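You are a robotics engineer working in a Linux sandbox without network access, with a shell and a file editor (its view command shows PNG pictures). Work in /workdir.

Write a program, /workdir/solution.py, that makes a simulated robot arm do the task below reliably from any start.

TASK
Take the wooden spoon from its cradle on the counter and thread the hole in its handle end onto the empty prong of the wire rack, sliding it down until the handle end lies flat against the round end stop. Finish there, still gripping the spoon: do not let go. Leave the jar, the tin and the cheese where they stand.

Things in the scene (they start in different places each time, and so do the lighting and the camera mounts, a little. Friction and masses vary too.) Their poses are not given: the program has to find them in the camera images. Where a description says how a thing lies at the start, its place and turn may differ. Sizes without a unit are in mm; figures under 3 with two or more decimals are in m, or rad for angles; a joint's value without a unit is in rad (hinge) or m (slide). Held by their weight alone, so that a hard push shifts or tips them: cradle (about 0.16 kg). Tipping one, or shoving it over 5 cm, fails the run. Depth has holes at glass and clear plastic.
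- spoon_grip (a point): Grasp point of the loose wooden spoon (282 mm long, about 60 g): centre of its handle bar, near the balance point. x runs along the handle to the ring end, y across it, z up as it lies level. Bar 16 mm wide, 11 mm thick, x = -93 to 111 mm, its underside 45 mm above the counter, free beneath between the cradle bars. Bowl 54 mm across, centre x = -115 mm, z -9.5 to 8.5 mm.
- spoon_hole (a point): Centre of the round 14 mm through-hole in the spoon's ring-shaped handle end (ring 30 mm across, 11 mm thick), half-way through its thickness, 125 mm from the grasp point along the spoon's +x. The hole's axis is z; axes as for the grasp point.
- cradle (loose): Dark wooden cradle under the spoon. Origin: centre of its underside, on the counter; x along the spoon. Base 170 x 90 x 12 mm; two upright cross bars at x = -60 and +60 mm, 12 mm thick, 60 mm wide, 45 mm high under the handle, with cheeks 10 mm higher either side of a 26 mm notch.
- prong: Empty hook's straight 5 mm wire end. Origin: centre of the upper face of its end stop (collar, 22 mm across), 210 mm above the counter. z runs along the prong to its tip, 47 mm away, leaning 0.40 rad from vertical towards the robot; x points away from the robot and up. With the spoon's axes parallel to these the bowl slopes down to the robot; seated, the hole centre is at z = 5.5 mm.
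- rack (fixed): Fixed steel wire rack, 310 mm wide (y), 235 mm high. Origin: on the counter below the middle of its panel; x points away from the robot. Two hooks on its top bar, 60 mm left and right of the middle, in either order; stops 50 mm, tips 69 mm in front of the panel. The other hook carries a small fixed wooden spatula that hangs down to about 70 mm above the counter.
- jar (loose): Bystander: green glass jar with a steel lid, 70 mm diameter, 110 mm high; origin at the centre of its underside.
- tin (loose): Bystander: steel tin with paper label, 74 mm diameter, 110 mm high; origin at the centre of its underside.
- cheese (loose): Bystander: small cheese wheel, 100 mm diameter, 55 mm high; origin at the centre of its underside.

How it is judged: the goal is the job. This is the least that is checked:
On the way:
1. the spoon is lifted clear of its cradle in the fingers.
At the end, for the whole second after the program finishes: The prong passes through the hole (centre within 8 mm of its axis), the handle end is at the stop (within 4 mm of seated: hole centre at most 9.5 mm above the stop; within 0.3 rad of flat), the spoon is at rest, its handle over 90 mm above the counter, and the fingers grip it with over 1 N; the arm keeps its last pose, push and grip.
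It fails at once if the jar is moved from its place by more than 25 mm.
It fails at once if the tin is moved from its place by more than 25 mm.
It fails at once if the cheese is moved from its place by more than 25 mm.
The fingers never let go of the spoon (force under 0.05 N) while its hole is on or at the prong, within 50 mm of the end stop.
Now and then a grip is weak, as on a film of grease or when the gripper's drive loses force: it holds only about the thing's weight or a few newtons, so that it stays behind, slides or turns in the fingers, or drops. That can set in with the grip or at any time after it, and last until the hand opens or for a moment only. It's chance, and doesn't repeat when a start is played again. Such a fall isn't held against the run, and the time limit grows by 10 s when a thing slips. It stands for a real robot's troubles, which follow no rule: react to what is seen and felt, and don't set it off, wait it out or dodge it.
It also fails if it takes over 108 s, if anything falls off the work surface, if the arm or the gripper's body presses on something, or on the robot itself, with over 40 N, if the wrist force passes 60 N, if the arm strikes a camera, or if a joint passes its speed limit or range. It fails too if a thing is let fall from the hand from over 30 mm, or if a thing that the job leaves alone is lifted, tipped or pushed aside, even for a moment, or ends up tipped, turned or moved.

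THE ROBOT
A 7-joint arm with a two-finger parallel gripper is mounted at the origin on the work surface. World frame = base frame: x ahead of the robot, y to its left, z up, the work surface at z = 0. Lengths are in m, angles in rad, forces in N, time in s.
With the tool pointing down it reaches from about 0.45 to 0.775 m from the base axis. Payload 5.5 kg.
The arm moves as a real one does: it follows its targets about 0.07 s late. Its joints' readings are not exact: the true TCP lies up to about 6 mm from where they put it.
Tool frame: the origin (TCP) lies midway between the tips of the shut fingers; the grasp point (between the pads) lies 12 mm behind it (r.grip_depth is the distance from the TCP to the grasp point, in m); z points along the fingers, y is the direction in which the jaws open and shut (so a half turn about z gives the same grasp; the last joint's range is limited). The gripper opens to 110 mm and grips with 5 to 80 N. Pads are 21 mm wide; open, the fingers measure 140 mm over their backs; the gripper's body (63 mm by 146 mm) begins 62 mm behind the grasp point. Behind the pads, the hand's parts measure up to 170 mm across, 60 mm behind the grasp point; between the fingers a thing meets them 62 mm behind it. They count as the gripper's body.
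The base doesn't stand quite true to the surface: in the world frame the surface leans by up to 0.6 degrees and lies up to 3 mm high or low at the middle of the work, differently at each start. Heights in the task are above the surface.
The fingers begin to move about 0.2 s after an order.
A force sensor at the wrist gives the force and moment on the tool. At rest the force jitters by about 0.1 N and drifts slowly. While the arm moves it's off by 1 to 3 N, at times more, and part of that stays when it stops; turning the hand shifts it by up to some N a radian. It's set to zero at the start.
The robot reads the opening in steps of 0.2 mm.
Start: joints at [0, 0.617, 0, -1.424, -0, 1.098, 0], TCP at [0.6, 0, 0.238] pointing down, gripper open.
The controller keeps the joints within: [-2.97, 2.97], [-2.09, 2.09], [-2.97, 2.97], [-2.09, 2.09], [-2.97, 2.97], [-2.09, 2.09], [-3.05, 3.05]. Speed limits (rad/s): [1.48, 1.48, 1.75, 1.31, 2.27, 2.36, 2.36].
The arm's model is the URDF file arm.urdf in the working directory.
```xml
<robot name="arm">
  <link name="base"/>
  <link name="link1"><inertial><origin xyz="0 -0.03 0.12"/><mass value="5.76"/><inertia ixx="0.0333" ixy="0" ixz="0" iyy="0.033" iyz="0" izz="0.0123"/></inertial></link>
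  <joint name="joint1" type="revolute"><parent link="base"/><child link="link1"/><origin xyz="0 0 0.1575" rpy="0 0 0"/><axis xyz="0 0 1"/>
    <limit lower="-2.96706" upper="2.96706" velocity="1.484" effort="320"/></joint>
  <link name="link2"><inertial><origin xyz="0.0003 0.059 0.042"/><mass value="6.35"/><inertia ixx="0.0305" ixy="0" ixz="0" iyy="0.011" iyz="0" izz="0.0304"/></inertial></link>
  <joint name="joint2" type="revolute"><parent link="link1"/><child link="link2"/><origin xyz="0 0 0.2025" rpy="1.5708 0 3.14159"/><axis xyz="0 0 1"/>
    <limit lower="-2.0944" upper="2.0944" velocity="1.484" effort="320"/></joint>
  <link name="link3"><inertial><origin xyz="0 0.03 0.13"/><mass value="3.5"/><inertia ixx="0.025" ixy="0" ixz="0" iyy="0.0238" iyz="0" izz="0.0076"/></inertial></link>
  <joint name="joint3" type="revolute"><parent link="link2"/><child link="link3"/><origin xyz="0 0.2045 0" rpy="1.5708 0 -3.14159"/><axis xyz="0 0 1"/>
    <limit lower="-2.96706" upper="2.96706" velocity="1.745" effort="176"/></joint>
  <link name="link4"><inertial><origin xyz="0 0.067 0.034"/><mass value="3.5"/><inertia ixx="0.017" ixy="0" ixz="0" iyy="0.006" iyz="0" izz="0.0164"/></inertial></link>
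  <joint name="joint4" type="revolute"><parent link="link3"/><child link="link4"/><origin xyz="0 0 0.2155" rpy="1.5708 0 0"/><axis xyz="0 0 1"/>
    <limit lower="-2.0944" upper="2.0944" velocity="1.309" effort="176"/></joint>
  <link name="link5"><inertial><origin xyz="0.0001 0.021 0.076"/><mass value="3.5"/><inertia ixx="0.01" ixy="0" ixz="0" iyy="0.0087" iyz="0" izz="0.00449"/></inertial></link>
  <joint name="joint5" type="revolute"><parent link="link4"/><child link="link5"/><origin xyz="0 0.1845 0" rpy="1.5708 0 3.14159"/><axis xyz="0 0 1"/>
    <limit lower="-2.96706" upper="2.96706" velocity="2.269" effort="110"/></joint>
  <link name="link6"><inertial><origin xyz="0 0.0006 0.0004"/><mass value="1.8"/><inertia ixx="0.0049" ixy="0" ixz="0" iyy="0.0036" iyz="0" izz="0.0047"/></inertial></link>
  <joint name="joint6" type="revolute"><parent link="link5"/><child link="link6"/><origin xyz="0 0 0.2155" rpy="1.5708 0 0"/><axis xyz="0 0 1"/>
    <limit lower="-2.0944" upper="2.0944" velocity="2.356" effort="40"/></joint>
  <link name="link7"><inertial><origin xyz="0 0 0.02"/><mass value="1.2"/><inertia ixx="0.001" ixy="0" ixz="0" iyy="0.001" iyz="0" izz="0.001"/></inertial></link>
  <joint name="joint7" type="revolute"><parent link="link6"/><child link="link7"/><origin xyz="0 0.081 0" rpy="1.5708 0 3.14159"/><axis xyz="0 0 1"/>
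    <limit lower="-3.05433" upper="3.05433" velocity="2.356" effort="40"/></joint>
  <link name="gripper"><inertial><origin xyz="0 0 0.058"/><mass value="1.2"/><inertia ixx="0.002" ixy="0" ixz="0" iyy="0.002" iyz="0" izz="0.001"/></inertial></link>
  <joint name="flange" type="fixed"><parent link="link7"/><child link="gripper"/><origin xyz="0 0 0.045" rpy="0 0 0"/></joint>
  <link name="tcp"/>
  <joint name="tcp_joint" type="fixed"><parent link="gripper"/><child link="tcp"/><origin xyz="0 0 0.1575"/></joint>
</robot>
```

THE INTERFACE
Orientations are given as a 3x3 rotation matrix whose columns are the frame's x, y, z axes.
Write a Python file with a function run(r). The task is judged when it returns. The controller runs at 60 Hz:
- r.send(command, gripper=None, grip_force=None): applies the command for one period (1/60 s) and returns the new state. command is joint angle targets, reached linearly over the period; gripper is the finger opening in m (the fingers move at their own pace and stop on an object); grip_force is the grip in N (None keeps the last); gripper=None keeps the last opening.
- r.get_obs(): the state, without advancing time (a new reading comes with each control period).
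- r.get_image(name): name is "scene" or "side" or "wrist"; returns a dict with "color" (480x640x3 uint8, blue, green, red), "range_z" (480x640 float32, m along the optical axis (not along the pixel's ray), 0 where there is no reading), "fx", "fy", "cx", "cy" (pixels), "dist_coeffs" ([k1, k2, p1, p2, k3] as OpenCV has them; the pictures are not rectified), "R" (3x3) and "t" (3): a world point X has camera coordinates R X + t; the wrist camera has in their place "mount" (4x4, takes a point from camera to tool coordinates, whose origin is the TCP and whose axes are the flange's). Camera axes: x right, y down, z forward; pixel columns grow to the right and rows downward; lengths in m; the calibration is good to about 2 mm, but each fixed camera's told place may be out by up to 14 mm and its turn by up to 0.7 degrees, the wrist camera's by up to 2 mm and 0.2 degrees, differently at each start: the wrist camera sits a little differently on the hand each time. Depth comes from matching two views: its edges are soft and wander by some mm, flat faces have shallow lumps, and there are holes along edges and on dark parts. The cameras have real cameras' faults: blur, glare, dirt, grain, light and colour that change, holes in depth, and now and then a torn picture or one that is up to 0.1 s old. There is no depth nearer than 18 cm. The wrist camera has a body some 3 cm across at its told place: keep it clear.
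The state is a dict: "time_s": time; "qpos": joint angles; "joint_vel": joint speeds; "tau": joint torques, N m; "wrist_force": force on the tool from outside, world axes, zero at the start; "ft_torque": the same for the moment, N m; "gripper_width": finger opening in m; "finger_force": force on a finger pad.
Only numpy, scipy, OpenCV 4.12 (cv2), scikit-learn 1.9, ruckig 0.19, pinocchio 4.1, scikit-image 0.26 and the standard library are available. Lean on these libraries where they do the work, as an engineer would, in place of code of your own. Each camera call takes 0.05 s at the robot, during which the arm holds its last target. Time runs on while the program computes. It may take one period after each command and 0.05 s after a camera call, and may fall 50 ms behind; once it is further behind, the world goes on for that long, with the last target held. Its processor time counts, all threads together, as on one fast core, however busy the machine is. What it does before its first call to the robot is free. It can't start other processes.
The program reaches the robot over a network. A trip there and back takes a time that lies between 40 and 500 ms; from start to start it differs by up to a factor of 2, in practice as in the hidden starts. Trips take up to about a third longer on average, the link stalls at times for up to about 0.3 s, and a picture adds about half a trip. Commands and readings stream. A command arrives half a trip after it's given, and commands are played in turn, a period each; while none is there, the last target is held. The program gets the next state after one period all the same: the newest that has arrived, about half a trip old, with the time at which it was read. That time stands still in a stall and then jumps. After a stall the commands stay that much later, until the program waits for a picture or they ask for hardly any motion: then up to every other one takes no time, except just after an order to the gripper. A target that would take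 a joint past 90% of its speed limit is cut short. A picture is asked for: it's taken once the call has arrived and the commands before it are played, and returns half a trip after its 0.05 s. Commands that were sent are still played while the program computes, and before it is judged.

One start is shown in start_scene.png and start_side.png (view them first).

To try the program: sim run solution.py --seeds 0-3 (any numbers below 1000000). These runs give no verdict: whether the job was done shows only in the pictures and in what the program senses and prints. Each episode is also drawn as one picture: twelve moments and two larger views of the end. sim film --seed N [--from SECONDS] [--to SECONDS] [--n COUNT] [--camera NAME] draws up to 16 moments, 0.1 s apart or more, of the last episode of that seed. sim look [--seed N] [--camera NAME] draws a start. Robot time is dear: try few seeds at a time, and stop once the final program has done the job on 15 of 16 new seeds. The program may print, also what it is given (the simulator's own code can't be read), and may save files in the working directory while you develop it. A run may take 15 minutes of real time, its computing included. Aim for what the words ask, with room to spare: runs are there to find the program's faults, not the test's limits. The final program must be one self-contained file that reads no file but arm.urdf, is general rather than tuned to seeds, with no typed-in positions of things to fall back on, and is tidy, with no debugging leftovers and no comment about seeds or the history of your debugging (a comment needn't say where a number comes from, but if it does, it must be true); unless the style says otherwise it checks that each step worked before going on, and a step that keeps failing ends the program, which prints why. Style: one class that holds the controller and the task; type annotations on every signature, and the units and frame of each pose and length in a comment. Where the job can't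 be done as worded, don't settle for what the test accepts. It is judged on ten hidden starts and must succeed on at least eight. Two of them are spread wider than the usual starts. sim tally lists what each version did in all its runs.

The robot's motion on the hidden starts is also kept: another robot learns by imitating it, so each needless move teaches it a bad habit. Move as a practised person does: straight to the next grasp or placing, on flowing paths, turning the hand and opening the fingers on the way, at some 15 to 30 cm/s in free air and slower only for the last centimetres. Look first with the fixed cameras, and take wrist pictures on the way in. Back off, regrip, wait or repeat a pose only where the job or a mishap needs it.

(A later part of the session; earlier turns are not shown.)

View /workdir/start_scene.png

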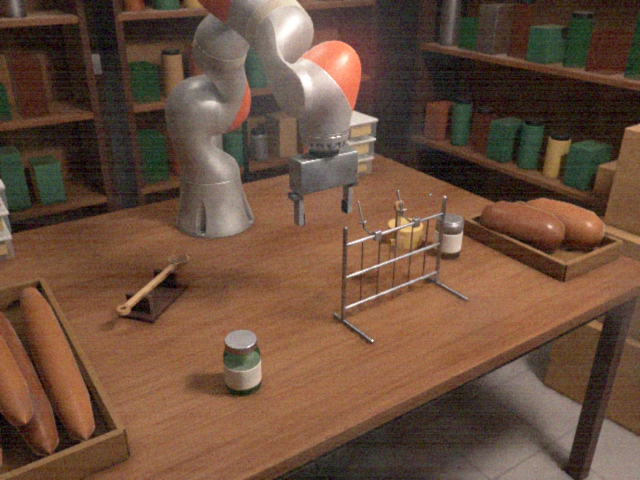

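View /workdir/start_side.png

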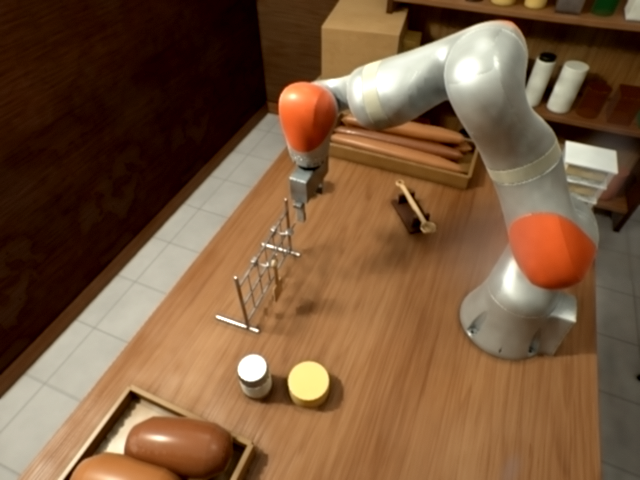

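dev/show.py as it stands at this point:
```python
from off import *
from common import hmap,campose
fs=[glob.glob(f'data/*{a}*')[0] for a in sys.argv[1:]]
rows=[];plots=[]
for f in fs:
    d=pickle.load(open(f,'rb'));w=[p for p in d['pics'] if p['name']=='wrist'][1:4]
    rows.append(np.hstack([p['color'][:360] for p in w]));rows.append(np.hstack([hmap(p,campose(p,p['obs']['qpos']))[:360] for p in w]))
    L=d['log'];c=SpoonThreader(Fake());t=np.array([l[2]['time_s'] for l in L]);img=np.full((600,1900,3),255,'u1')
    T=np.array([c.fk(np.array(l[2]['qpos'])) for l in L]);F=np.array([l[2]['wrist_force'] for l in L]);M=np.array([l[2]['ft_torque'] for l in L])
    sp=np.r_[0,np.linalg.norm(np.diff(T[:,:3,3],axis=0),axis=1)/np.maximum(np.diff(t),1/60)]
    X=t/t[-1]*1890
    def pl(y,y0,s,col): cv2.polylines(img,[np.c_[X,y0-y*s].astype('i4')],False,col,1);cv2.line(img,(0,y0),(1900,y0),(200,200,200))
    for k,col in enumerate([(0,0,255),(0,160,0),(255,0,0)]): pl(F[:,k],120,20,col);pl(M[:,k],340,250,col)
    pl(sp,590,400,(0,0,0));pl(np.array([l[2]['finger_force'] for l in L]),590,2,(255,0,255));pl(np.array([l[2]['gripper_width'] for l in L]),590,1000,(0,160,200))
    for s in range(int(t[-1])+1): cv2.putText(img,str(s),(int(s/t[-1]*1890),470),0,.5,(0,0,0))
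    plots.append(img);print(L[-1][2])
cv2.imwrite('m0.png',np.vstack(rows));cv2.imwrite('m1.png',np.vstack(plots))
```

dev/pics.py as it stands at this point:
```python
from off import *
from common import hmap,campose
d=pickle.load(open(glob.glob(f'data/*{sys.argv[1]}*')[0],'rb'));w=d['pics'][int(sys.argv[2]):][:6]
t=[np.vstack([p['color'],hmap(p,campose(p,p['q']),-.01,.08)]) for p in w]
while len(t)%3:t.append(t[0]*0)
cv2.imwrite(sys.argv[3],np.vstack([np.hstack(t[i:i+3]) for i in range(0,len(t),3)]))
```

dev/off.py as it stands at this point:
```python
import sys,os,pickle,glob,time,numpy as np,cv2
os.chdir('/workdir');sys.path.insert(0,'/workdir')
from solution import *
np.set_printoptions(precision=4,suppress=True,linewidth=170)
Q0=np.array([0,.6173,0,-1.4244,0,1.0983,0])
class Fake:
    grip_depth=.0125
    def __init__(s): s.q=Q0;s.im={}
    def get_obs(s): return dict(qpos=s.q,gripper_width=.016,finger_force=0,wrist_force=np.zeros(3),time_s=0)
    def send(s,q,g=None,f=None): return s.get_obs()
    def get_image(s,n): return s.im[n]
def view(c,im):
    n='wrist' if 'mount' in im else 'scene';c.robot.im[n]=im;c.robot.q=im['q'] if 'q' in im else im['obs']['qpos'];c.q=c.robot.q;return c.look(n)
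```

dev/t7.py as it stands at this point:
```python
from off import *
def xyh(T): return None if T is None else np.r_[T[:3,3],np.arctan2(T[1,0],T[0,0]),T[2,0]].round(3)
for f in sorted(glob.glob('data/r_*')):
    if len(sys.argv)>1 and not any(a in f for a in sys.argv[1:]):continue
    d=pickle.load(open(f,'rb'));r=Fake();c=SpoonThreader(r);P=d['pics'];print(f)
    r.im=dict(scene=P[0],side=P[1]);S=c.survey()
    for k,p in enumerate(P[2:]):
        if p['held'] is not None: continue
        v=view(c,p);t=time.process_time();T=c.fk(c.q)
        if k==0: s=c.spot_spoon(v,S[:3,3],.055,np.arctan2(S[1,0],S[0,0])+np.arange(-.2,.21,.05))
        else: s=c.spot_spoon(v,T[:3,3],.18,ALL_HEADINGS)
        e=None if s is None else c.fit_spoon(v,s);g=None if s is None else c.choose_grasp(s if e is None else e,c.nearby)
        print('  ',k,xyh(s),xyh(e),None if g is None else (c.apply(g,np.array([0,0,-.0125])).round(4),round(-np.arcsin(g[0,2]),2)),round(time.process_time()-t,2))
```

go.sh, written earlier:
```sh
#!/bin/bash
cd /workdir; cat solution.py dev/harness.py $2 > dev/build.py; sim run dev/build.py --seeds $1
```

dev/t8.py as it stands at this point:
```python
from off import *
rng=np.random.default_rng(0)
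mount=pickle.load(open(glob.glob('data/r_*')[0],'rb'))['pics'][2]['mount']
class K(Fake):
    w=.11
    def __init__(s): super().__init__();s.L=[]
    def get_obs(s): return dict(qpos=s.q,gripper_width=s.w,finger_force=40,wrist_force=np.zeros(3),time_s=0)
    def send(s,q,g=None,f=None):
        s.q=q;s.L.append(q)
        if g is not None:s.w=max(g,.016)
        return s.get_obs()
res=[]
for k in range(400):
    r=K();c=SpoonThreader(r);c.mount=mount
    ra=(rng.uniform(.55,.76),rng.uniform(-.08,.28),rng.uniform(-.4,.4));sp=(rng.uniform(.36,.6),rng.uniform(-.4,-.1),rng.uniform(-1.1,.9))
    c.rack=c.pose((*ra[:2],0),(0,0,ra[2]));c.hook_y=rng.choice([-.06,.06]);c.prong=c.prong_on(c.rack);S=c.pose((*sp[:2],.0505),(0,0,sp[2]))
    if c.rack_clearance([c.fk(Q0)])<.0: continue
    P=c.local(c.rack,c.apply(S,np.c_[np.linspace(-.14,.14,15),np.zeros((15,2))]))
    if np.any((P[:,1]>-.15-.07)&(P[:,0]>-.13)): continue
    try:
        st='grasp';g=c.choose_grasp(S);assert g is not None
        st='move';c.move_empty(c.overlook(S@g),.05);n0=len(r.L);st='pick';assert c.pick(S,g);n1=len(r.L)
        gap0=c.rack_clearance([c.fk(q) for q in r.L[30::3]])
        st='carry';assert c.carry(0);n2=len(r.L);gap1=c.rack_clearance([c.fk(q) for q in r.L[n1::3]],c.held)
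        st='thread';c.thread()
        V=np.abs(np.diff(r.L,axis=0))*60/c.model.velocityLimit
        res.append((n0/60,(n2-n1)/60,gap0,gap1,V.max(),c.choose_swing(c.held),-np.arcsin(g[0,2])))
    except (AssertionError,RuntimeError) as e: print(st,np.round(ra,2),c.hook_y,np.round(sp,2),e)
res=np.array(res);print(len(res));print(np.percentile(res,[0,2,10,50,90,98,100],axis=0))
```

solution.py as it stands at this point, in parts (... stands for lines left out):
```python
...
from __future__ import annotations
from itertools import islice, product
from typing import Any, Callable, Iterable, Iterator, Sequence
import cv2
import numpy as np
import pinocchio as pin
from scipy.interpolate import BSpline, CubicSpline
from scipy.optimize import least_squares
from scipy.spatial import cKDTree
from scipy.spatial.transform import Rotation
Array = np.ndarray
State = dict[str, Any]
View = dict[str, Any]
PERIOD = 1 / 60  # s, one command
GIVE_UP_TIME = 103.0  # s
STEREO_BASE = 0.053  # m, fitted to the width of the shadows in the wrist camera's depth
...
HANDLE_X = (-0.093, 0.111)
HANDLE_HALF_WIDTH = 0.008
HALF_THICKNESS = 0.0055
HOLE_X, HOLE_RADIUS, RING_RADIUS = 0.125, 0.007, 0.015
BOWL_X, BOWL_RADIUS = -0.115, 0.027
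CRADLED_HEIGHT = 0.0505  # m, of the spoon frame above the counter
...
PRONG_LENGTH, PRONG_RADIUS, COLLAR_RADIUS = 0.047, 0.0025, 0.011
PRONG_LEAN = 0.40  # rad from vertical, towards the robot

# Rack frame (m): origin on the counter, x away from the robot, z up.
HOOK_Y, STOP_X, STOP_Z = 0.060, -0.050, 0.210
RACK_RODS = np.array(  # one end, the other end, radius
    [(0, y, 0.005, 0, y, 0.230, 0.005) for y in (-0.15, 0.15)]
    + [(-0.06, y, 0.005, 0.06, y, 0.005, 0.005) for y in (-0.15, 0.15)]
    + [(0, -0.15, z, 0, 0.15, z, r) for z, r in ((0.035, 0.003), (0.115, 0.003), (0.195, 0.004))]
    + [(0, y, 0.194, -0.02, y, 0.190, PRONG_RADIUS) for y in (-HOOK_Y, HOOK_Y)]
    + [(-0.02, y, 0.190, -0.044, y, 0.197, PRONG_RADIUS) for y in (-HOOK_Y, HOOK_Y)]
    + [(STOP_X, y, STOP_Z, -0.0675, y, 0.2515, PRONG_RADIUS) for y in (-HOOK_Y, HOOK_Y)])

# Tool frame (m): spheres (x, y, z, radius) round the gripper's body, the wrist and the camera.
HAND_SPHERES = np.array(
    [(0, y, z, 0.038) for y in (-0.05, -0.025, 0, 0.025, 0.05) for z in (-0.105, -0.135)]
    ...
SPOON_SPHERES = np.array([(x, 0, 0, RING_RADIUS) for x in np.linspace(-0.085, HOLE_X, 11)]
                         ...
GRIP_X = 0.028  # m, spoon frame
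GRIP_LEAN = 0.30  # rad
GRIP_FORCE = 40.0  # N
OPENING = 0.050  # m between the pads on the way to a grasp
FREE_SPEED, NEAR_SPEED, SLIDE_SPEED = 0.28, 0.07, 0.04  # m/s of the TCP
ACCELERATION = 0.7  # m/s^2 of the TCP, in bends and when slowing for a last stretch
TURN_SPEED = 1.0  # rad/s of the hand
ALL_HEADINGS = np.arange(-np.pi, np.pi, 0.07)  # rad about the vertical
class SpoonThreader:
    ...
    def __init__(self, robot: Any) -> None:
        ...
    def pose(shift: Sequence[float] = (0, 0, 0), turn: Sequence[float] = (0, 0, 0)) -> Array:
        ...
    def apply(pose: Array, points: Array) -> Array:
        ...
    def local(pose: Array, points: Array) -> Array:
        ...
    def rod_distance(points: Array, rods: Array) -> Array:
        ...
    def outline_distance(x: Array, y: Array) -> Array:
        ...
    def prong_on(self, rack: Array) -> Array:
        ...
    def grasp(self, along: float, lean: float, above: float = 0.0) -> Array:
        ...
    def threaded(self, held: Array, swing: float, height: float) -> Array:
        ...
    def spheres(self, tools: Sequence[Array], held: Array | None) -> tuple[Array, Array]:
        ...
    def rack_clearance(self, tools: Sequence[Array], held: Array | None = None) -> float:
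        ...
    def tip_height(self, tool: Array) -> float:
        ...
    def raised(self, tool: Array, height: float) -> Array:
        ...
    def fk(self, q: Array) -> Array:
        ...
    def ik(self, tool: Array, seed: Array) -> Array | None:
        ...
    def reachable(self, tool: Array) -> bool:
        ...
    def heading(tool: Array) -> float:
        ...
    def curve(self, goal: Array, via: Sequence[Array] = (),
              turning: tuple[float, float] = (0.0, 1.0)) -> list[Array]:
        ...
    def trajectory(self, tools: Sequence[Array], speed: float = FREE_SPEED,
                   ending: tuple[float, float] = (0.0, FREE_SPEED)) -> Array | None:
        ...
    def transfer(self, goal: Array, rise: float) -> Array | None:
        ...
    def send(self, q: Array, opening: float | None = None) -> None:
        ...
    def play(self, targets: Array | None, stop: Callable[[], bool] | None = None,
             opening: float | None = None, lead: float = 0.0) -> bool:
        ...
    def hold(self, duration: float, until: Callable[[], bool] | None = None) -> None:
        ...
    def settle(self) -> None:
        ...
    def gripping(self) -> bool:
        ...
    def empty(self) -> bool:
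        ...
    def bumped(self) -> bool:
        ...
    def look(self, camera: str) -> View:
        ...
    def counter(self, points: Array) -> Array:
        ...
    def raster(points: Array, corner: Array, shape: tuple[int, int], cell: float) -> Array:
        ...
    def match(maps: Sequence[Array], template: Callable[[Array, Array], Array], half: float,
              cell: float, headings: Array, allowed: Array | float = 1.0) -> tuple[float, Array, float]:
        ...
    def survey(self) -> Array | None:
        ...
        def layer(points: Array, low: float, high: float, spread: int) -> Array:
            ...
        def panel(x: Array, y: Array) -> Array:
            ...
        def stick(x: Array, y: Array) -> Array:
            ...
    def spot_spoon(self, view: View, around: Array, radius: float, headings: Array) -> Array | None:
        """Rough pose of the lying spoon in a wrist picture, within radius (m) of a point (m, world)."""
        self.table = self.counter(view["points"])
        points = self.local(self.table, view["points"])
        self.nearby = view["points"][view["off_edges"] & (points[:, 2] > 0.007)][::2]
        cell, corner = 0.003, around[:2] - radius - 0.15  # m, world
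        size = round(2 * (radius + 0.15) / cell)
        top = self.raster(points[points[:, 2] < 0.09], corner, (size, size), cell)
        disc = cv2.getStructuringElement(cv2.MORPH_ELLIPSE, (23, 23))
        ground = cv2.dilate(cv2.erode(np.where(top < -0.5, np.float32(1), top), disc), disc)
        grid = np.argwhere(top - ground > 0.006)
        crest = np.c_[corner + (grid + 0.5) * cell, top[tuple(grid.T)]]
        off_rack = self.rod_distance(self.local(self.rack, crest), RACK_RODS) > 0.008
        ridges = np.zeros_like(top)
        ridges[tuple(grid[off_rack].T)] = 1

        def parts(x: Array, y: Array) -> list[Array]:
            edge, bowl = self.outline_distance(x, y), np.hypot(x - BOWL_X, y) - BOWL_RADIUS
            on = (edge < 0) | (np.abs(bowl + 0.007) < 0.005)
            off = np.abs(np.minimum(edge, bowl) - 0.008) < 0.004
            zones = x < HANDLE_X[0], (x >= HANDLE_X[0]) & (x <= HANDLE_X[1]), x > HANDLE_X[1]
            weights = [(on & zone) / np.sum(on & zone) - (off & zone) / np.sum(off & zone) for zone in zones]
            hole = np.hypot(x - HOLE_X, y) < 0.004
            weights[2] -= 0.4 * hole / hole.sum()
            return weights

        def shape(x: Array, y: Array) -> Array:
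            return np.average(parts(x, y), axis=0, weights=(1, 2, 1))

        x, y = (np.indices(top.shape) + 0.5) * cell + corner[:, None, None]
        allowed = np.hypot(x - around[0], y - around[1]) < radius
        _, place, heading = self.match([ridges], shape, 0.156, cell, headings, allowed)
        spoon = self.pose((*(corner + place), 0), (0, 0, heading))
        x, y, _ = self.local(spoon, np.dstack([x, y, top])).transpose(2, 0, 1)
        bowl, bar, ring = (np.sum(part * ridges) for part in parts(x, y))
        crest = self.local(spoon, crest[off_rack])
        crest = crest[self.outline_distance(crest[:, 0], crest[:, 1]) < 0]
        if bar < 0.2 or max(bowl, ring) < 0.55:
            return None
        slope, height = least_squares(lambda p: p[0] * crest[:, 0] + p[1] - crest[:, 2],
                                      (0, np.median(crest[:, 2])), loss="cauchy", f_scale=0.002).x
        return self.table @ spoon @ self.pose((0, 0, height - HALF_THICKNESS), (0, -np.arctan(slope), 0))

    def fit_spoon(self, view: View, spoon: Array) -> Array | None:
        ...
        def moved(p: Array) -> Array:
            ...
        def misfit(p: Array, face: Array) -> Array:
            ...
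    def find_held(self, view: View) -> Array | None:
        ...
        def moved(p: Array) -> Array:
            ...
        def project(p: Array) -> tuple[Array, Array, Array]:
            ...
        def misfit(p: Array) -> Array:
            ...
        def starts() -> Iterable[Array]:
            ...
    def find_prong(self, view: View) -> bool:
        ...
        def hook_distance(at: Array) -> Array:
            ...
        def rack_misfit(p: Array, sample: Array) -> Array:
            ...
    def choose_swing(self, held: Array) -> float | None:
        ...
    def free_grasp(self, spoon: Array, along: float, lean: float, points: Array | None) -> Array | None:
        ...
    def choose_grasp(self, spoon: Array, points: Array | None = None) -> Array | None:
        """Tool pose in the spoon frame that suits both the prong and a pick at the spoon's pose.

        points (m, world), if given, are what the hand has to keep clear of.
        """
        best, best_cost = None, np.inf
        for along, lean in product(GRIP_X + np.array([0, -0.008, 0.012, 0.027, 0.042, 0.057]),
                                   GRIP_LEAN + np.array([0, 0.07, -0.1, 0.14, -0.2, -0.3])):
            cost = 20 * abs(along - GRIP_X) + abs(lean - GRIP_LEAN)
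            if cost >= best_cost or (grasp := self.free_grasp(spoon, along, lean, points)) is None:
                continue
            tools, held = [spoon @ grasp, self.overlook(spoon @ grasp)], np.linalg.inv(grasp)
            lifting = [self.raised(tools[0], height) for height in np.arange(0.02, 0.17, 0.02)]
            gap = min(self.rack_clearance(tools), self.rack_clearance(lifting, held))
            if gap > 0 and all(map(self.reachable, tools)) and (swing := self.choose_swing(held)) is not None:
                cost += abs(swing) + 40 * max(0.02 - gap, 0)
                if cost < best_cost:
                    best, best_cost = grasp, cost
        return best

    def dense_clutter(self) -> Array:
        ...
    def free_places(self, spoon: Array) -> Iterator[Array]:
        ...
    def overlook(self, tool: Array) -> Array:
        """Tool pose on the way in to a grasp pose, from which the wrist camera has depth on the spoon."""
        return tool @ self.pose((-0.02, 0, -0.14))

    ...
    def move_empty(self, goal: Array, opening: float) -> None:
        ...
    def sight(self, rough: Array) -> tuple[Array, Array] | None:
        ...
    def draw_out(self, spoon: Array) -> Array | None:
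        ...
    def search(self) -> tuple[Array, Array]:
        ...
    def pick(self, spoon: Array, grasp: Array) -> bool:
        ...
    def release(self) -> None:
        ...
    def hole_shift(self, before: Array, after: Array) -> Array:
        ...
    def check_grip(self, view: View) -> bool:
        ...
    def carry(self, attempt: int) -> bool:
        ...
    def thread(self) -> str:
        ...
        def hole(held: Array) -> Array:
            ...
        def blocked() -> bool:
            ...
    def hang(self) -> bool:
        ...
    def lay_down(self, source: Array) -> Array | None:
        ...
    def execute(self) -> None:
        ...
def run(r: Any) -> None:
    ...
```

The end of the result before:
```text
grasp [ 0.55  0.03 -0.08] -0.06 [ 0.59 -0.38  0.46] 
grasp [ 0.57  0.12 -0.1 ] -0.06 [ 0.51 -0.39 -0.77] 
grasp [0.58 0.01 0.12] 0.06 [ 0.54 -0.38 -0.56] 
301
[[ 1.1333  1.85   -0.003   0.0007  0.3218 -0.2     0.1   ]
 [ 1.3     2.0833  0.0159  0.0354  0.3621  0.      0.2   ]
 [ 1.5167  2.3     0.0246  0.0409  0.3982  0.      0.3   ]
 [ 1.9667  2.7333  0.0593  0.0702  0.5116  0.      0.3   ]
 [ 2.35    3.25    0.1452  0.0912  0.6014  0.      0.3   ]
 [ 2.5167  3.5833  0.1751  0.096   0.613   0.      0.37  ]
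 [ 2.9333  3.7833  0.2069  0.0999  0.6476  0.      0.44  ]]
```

```bash
cd /workdir; python - <<'E'
s=open('solution.py').read()
def rep(a,b):
    global s
    assert s.count(a)==1,a
    s=s.replace(a,b)
rep('''        return tool @ self.pose((-0.02, 0, -0.14))
''','''        tools = [tool @ self.pose(turn=(0, -upright, 0)) @ self.pose((-0.02, 0, -0.14)) for upright in (0, 0.2, 0.4)]
        return next(filter(self.reachable, tools), tools[0])
''')
rep("[0, 0.07, -0.1, 0.14, -0.2, -0.3]","[0, 0.07, -0.1, 0.14, -0.2, 0.2, -0.3]")
open('solution.py','w').write(s)
E
cd dev; sed -i 's/^        res.append/        if min(gap0,gap1)<.008: print("tight",np.round(ra,2),np.round(sp,2),gap0,gap1,c.rack_clearance([c.fk(Q0)]),c.rack_clearance([c.fk(r.L[n0]),c.picked_at]))\n        res.append/' t8.py; OMP_NUM_THREADS=1 python t8.py
cat > inj_d.py <<'E'

_st=dict(n=0,on=False,done=False)
_send=_Rec.send
def _s2(s,q,g=None,f=None):
    if s.c.held is not None: _st['n']+=1
    if _st['n']==45 and not _st['done'] and not _st['on']: _st['on']=True; print('INJECT grease'); g=0.01598; f=5.
    elif _st['on'] and g is not None and g>.03: _st['on']=False;_st['done']=True
    o=dict(_send(s,q,g,f))
    if _st['on'] and o['gripper_width']>.012: o['finger_force']=40.
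    return o
_Rec.send=_s2
_go=_Rec.get_obs
def _g2(s):
    o=dict(_go(s))
    if _st['on']: o['finger_force']=40.
    return o
_Rec.get_obs=_g2
E
./go.sh 10 dev/inj_d.py
```

```text
tight [ 0.64  0.08 -0.22] [ 0.53 -0.14 -0.19] -0.002983808058981595 0.000718126816640477 0.014928190592482763 0.002212634489678858
304
[[ 1.1333  1.85   -0.003   0.0007  0.3218  0.      0.2   ]
 [ 1.301   2.0843  0.0159  0.0354  0.3622  0.      0.3   ]
 [ 1.5217  2.3     0.0247  0.0417  0.3984  0.      0.3   ]
 [ 1.9667  2.7417  0.0585  0.0703  0.5128  0.      0.3   ]
 [ 2.345   3.245   0.1451  0.0914  0.6031  0.      0.3   ]
 [ 2.4833  3.5803  0.175   0.096   0.6927  0.      0.44  ]
 [ 2.9333  3.8     0.2069  0.0999  0.7402  0.      0.5   ]]
seed 10: ran (27.94 s, 2.83 s of it while the program computed)
  peaks (forces smoothed over 0.04 s; joint_speed as a share of its limit): {'wrist_N': 59.45, 'joint_speed': 0.59}
  printed:
      0.80 survey (array([ 0.543, -0.189,  0.05 ,  0.04 ,  0.   ]), array([ 0.669,  0.081,  0.   , -0.08 , -0.   ]), 0.06)
      3.33 fit_spoon [ 0.547 -0.203  0.052  0.042  0.001]
      5.22 pick (True, array([0.028, 0.   , 0.   ]), 0.3)
    INJECT grease
      8.61 find_held None
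      9.32 find_held None
    The spoon needs a new grip.
     13.77 lay_down [0.42  0.21  0.012 0.464 0.003]
    The spoon lies awkwardly; drawing it out first.
     26.11 pick (True, array([0.09  , 0.    , 0.0105]), -0.0)
    Traceback (most recent call last):
      File "/workdir/dev/build.py", line 975, in run
        try: c.execute(); print('DONE')
             ~~~~~~~~~^^
      File "/workdir/dev/build.py", line 928, in execute
        rough, grasp = (rough is not None and self.sight(rough)) or self.search()
                                                                    ~~~~~~~~~~~^^
      File "/workdir/dev/build.py", line 963, in g
        r=f(*a); print(f"{c.state['time_s']:6.2f} {name}", None if r is None else fmt(c,a,r)); return r
      File "/workdir/dev/build.py", line 777, in search
        if rough is not None and (found := self.sight(rough)) is not None:
                                           ~~~~~~~~~~^^^^^^^
      File "/workdir/dev/build.py", line 731, in sight
        if self.nearby is None or (rough := self.draw_out(rough)) is None:
                                            ~~~~~~~~~~~~~^^^^^^^
      File "/workdir/dev/build.py", line 963, in g
        r=f(*a); print(f"{c.state['time_s']:6.2f} {name}", None if r is None else fmt(c,a,r)); return r
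      File "/workdir/dev/build.py", line 767, in draw_out
        raise RuntimeError("there is no way to draw the spoon out")
    RuntimeError: there is no way to draw the spoon out
    
    saved r_34029_16871
seed 10 drawn, picture: /workdir/pics/film_21_10.png
1 run
```

```bash
cd /workdir; sim film --seed 10 --from 6 --to 17 --n 16 --camera side; cd dev; python show.py 34029_16871 >/dev/null; python pics.py 34029_16871 4 m0.png
```

View /workdir/m0.png

View /workdir/m1.png

View /workdir/pics/part_0_10.png

```text
picture: /workdir/pics/part_1_10.png
```

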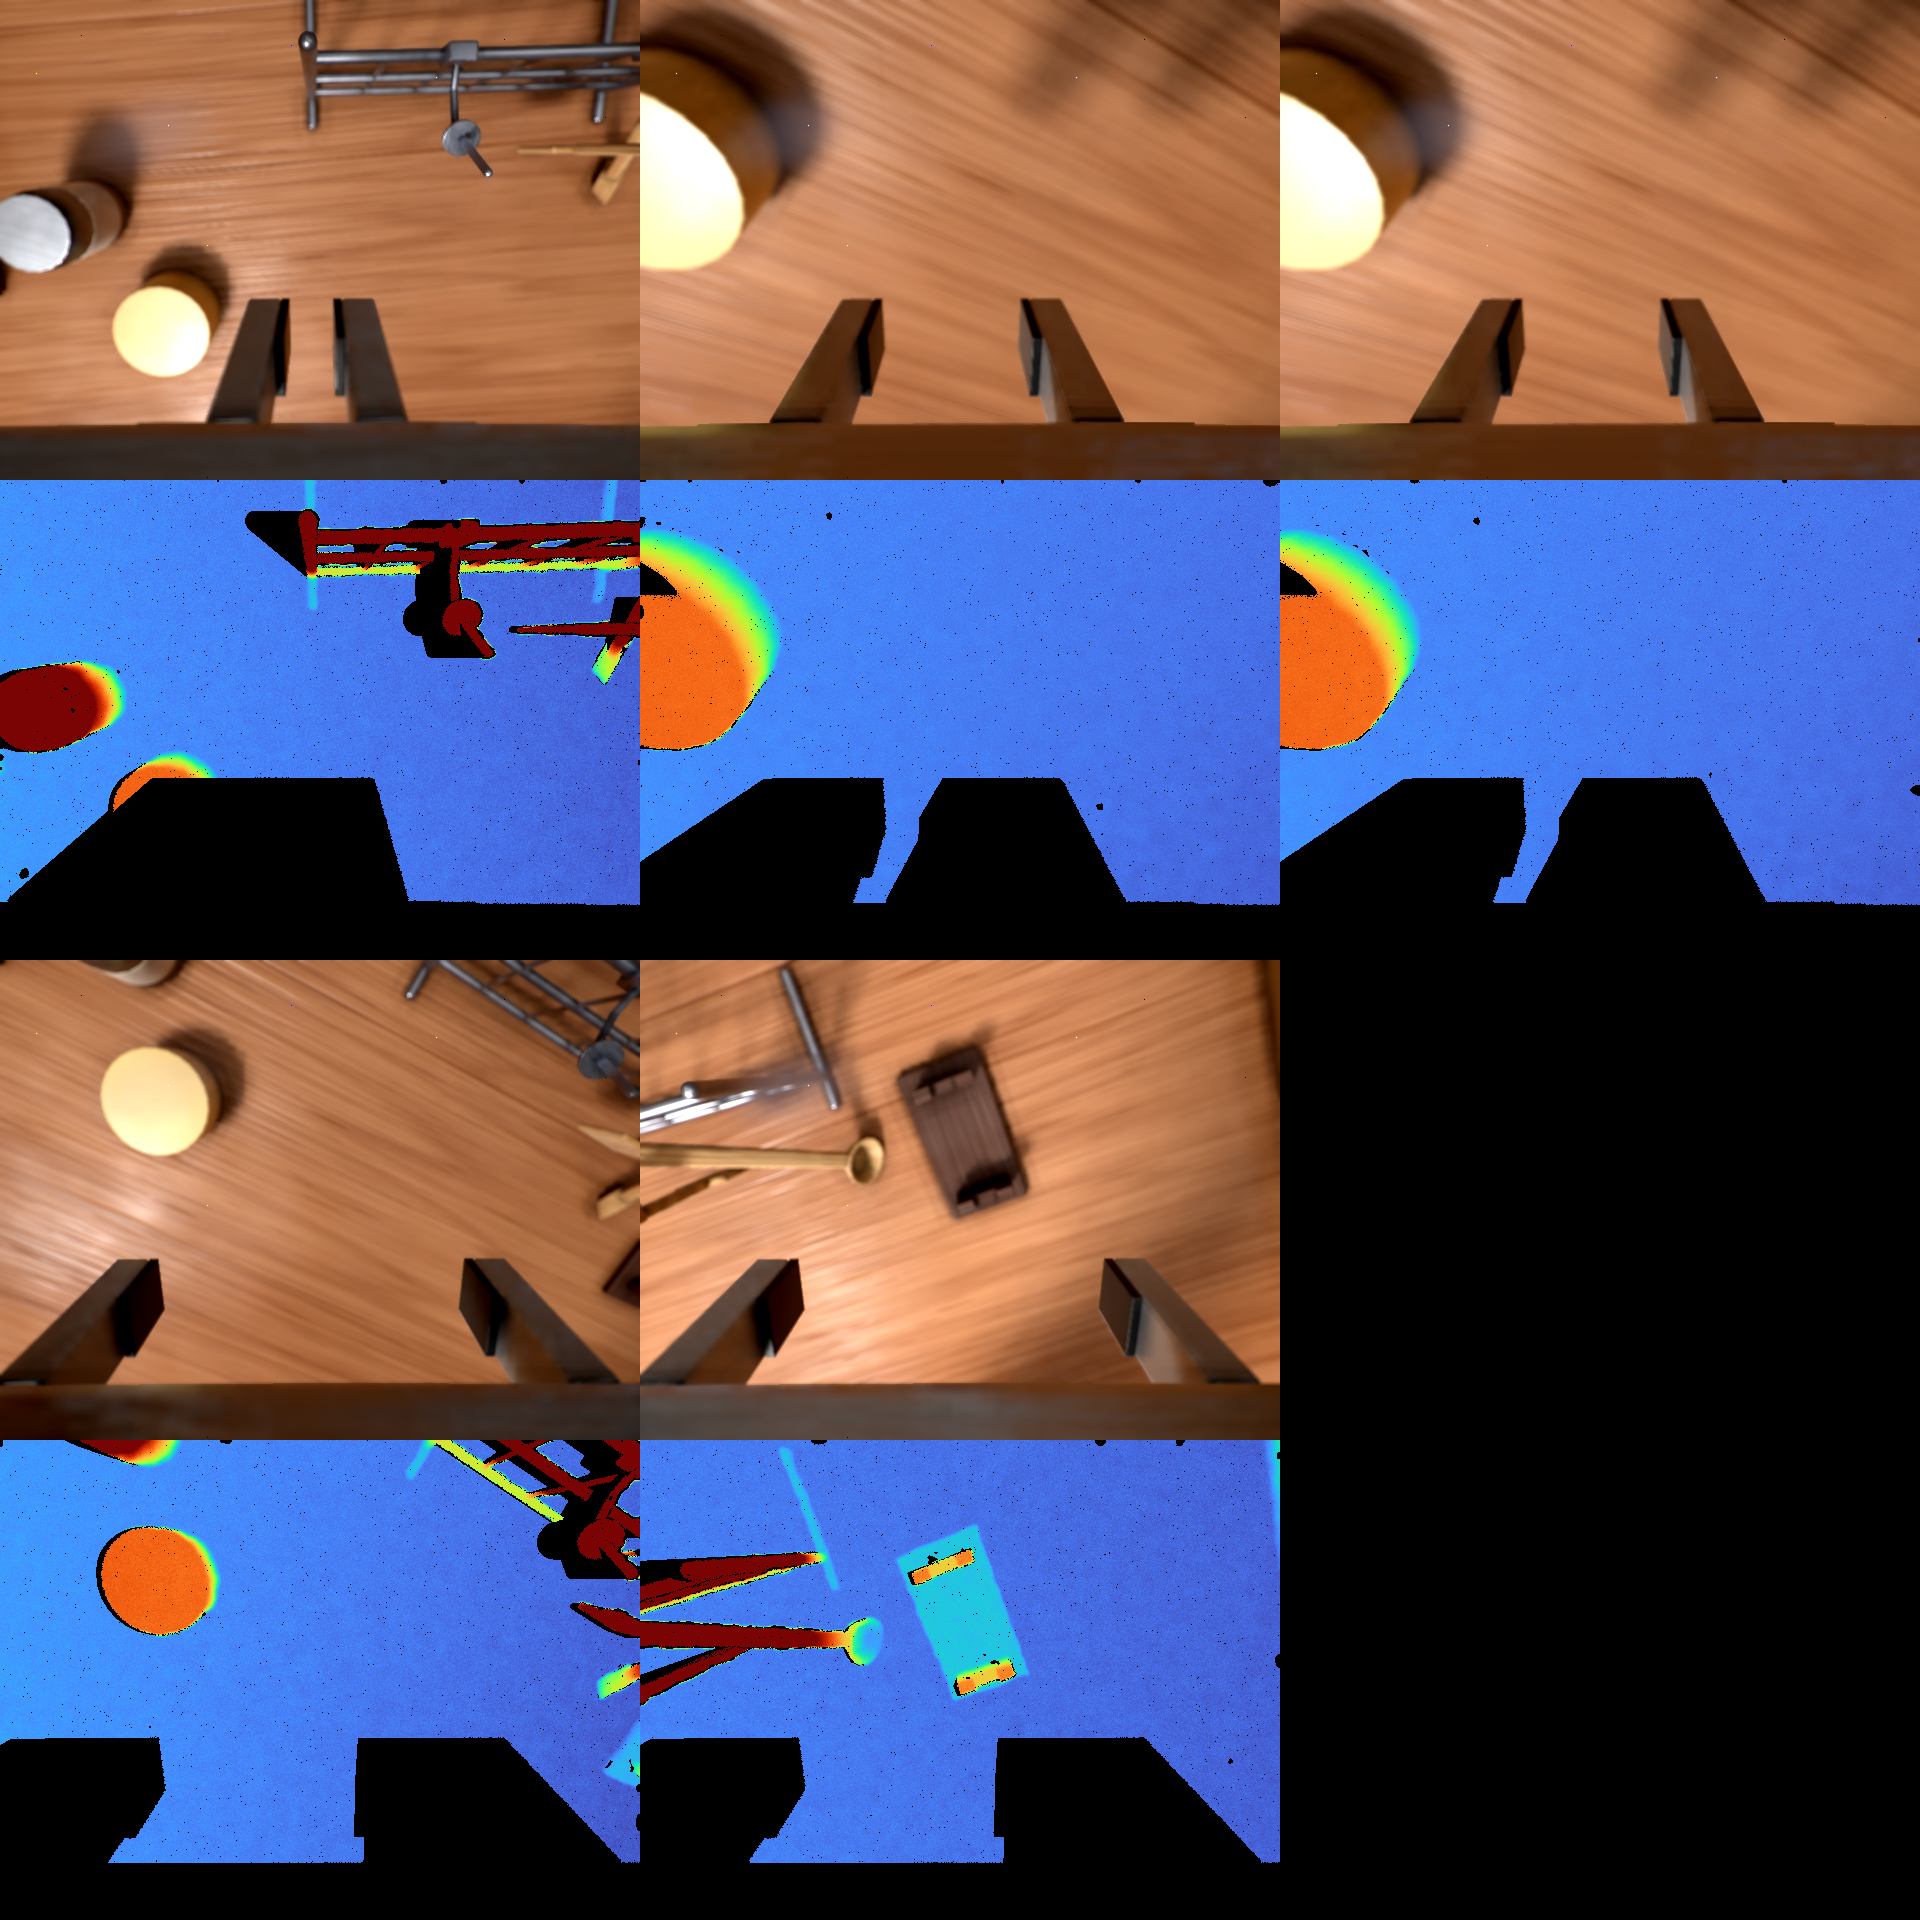

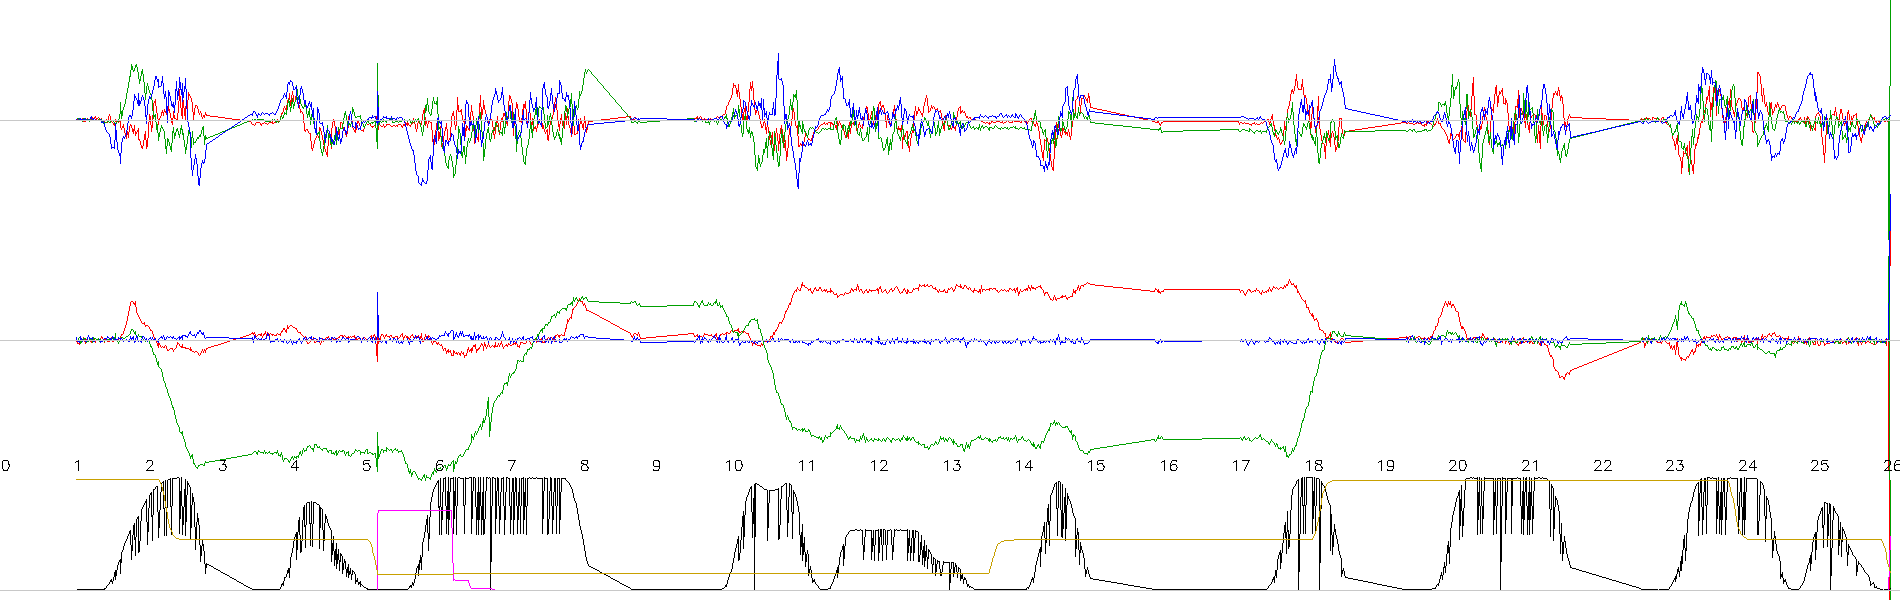

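```text
The path /workdir/pics/part_0_10.png does not exist. Please provide a valid path.
```

View /workdir/pics/part_1_10.png

View /workdir/pics/film_21_10.png

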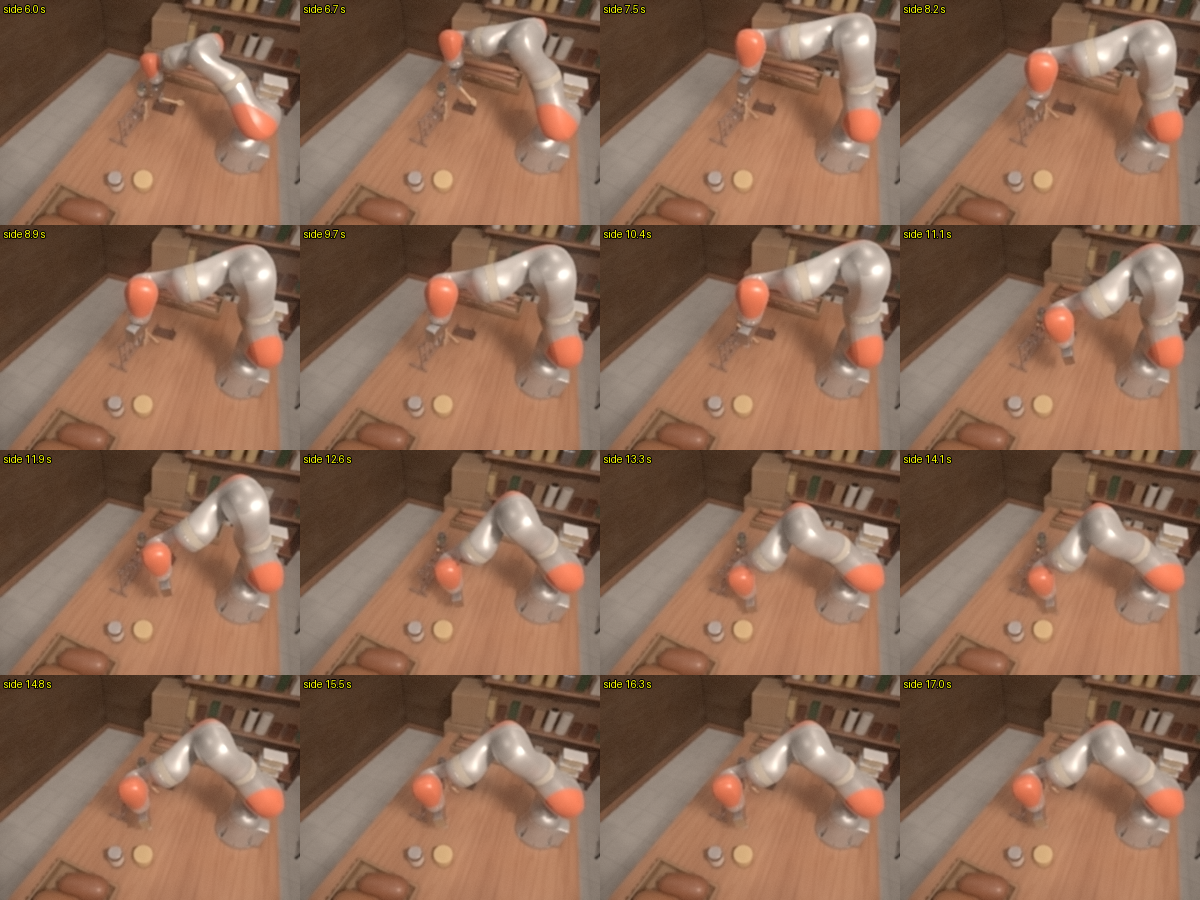

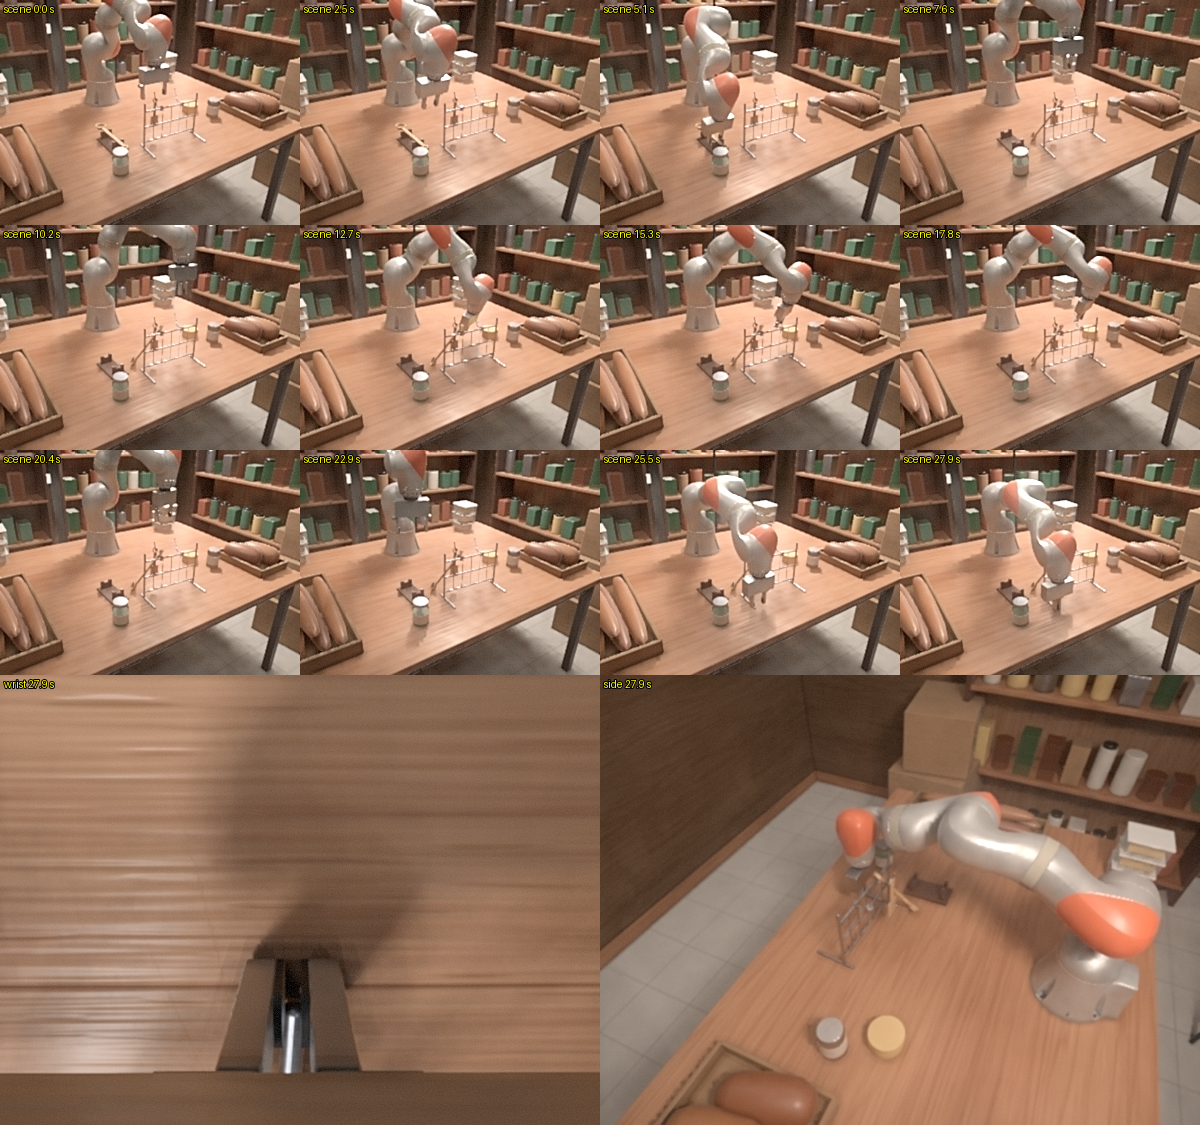

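```bash
cd /workdir; cat > dev/t9.py <<'E'
from off import *
d=pickle.load(open(glob.glob('data/*30148_16662*')[0],'rb'));c=SpoonThreader(Fake())
for f in glob.glob('data/r_*'):
  d=pickle.load(open(f,'rb'))
  for p in d['pics'][3:4]:
    if p['held'] is None: continue
    v=view(c,p);L=c.local(d['rack'],v['points']);m=L[(L[:,2]>.007)&(L[:,2]<.013)&(abs(abs(L[:,1])-.15)<.004)&(abs(L[:,0])<.15)]
    if len(m)>50:print(np.percentile(m[:,0],[.5,99.5]))
d=pickle.load(open(glob.glob('data/*34029_16871*')[0],'rb'));v=view(c,d['pics'][-1]);L=c.local(c.counter(v['points']),v['points']);L=c.local(d['rack'],L);m=L[(L[:,2]>.007)&(L[:,2]<.013)&(abs(L[:,1]+.15)<.025)&(L[:,0]<.15)&(L[:,0]>-.055)];print(np.percentile(m[:,0],[.5,99.5]),np.percentile(L[L[:,2]>.2][:,0],50))
E
python - <<'E'
s=open('solution.py').read()
def rep(a,b):
    global s
    assert s.count(a)==1,a
    s=s.replace(a,b)
rep("(-0.06, y, 0.005, 0.06, y, 0.005, 0.005)","(-0.035, y, 0.005, 0.10, y, 0.005, 0.005)")
rep('''        bowl, bar, ring = (np.sum(part * ridges) for part in parts(x, y))
''','''        weights = parts(x, y)
        bowl, bar, ring = (np.sum(part * ridges) for part in weights)
        bar_seen = np.sum(np.maximum(weights[1], 0)[top > -0.5])
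''')
rep("        if bar < 0.2 or","        print('#',bowl,bar,bar_seen,ring)\n        if bar < max(0.2, 0.6 * bar_seen) or")
open('solution.py','w').write(s)
E
cd dev; python t9.py; OMP_NUM_THREADS=1 python t7.py | cut -c1-130;sed -i "/print('#'/d" ../solution.py
```

```text
[-0.0333  0.0739]
[-0.0326  0.0731]
[-0.0669  0.0729]
[-0.0091  0.0719]
[-0.0732  0.0713]
[-0.0327  0.0708]
[-0.0328  0.0895]
[-0.0323  0.0842]
[-0.0312  0.1041] 0.0003990523387648455
data/r_-0.3021_15705.pkl
# 0.0 0.47500262105531177 0.6229050279329609 0.9787234042553191
   0 [ 0.436 -0.21   0.056 -0.1    0.005] [ 0.438 -0.206  0.056 -0.122  0.   ] (array([0.028, 0.   , 0.   ]), np.float64(0.3)) 0.1
data/r_-0.3380_15722.pkl
# 0.0 0.4708426525261801 0.6077348066298343 0.8689795918367347
   0 [ 0.558 -0.165  0.051  0.41   0.018] [ 0.557 -0.161  0.051  0.393  0.013] (array([0.028, 0.   , 0.   ]), np.float64(0.3)) 0.1
data/r_29242_16259.pkl
# 0.0 0.4657564510427713 0.6070460704607046 1.0
   0 [ 0.477 -0.335  0.057 -0.8    0.007] [ 0.48  -0.334  0.056 -0.804  0.003] (array([0.028, 0.   , 0.   ]), np.float64(0.3)) 0.1
# 0.0 0.509789584856609 0.578512396694215 0.9833333333333333
   4 [ 0.505  0.119  0.013  1.408 -0.013] [ 0.509  0.12   0.012  1.433 -0.017] (array([0.028 , 0.    , 0.0105]), np.float64(0.3)) 
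data/r_30148_16399.pkl
# 0.0 0.5776133990848105 0.7240437158469946 0.9841269841269841
   0 [ 0.54  -0.11   0.054  0.11   0.005] [ 0.539 -0.109  0.053  0.111  0.002] (array([0.028, 0.   , 0.   ]), np.float64(0.2)) 0.1
# 0.9333333333333333 0.8356545961002786 0.8440111420612815 0.0
   1 [ 0.551  0.057  0.011  0.358 -0.006] None None 0.88
# 0.9481481481481482 0.5069637883008358 0.5125348189415042 0.0
   2 [ 0.551  0.055  0.011  0.358 -0.013] None None 0.7
data/r_30148_16662.pkl
# 0.0 0.5911191079123906 0.7240437158469946 0.9682539682539681
   0 [ 0.54  -0.11   0.054  0.11   0.006] [ 0.539 -0.109  0.053  0.112  0.002] (array([0.028, 0.   , 0.   ]), np.float64(0.2)) 0.1
# 0.6727891156462584 0.9883952089856368 1.0 0.9127209595959596
   1 [ 0.529  0.022  0.012  0.008 -0.015] [ 0.53   0.021  0.011  0.035 -0.016] (array([0.028, 0.   , 0.009]), np.float64(-0.0)) 0.
# 0.0 0.5736461077149909 0.6169590643274854 0.9742739898989898
   2 [ 0.532  0.023  0.011  0.008 -0.013] [ 0.53   0.02   0.01   0.034 -0.014] (array([0.02 , 0.   , 0.009]), np.float64(-0.0)) 0.
data/r_31377_16245.pkl
# 0.0 0.48027681149786927 0.628099173553719 0.9670329670329669
   0 [ 0.453 -0.306  0.047 -0.24   0.01 ] [ 0.455 -0.304  0.047 -0.255  0.005] (array([0.028, 0.   , 0.   ]), np.float64(0.3)) 0.1
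data/r_31762_16230.pkl
# 0.0 0.44373989275683035 0.6263440860215055 0.9463797814207651
   0 [ 0.519 -0.234  0.05   0.02   0.021] [ 0.521 -0.23   0.05  -0.024  0.016] (array([0.028, 0.   , 0.   ]), np.float64(0.3)) 0.0
data/r_32094_16227.pkl
# 0.0 0.44736667183657186 0.5867768595041323 0.9670329670329669
   0 [ 0.462 -0.306  0.055 -0.24   0.009] [ 0.463 -0.306  0.054 -0.235  0.004] (array([0.028, 0.   , 0.   ]), np.float64(0.3)) 0.1
data/r_33231_16229.pkl
# 0.0 0.509174108134524 0.639344262295082 0.9898989898989898
   0 [ 0.472 -0.306  0.054  0.11   0.002] [ 0.472 -0.303  0.053  0.096 -0.003] (array([0.028, 0.   , 0.   ]), np.float64(0.3)) 0.1
data/r_33989_16371.pkl
# 0.0 0.4546629840747488 0.6043956043956045 0.9583333333333335
   0 [ 0.405 -0.336  0.051  0.25   0.016] [ 0.404 -0.335  0.05   0.252  0.012] (array([0.028, 0.   , 0.   ]), np.float64(0.3)) 0.1
# 0.7664233576642334 0.7732527472527473 0.9972527472527473 0.8333333333333333
   1 [ 0.413 -0.338  0.052  0.288  0.014] [ 0.411 -0.336  0.051  0.279  0.013] (array([0.028, 0.   , 0.   ]), np.float64(0.3)) 0.5
# 0.0 0.4763150183150184 0.6098901098901099 0.9111111111111112
   2 [ 0.409 -0.339  0.051  0.288  0.016] [ 0.41  -0.336  0.05   0.275  0.012] (array([0.028, 0.   , 0.   ]), np.float64(0.3)) 0.5
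data/r_34029_16871.pkl
# 0.0 0.4289383305957891 0.6215469613259668 0.9361702127659574
   0 [ 0.547 -0.21   0.053  0.09   0.006] [ 0.547 -0.203  0.052  0.042  0.001] (array([0.028, 0.   , 0.   ]), np.float64(0.3)) 0.1
# 0.0 0.02205860805860806 1.0 0.15254237288135594
   3 None None None 0.54
# 0.0 0.03021978021978022 0.9945054945054945 0.203125
   4 None None None 0.57
# 0.3446061643835616 0.0896871945259042 0.9586776859504132 0.0
   5 None None None 0.61
# 0.6387755102040816 0.34941106306843595 0.9122807017543859 0.0
   6 None None None 0.6
data/r_34578_16427.pkl
# 0.0 0.4947045013625624 0.6573816155988859 0.9334379905808478
   0 [ 0.426 -0.347  0.055  0.04   0.006] [ 0.425 -0.342  0.055  0.017  0.001] (array([0.028, 0.   , 0.   ]), np.float64(0.3)) 0.1
# 0.7890087802813921 0.9352798796310431 1.0 0.6983704689058863
   1 [ 0.471  0.118  0.013  0.078 -0.017] [ 0.471  0.12   0.012  0.049 -0.019] None 0.81
# 0.11522805552656298 0.194789886249779 1.0 0.375
   2 None None None 0.46
# 0.0 0.6385856281570801 0.9806094182825486 0.49230769230769234
   3 None None None 0.46
data/r_34578_16700.pkl
# 0.0 0.4861969789614331 0.6406685236768802 0.9591836734693878
   0 [ 0.426 -0.344  0.055  0.04   0.005] [ 0.425 -0.342  0.055  0.019  0.001] (array([0.028, 0.   , 0.   ]), np.float64(0.3)) 0.1
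# 0.8801795219705667 0.9889196675900277 0.9944598337950139 0.6135874877810361
   1 [ 0.45   0.169  0.013 -0.062 -0.014] None None 0.86
# 0.0 0.5785123966942148 0.581267217630854 0.9841269841269841
   2 [ 0.418  0.269  0.01   0.568 -0.012] [ 0.418  0.268  0.009  0.568 -0.016] (array([0.028, 0.   , 0.012]), np.float64(0.3)) 0.4
data/r_34951_16227.pkl
# 0.0 0.5884297520661157 0.721763085399449 0.7774770258980784
   0 [ 0.501 -0.192  0.05  -0.31   0.01 ] [ 0.5   -0.189  0.049 -0.312  0.006] (array([0.028, 0.   , 0.   ]), np.float64(0.3)) 0.1
```

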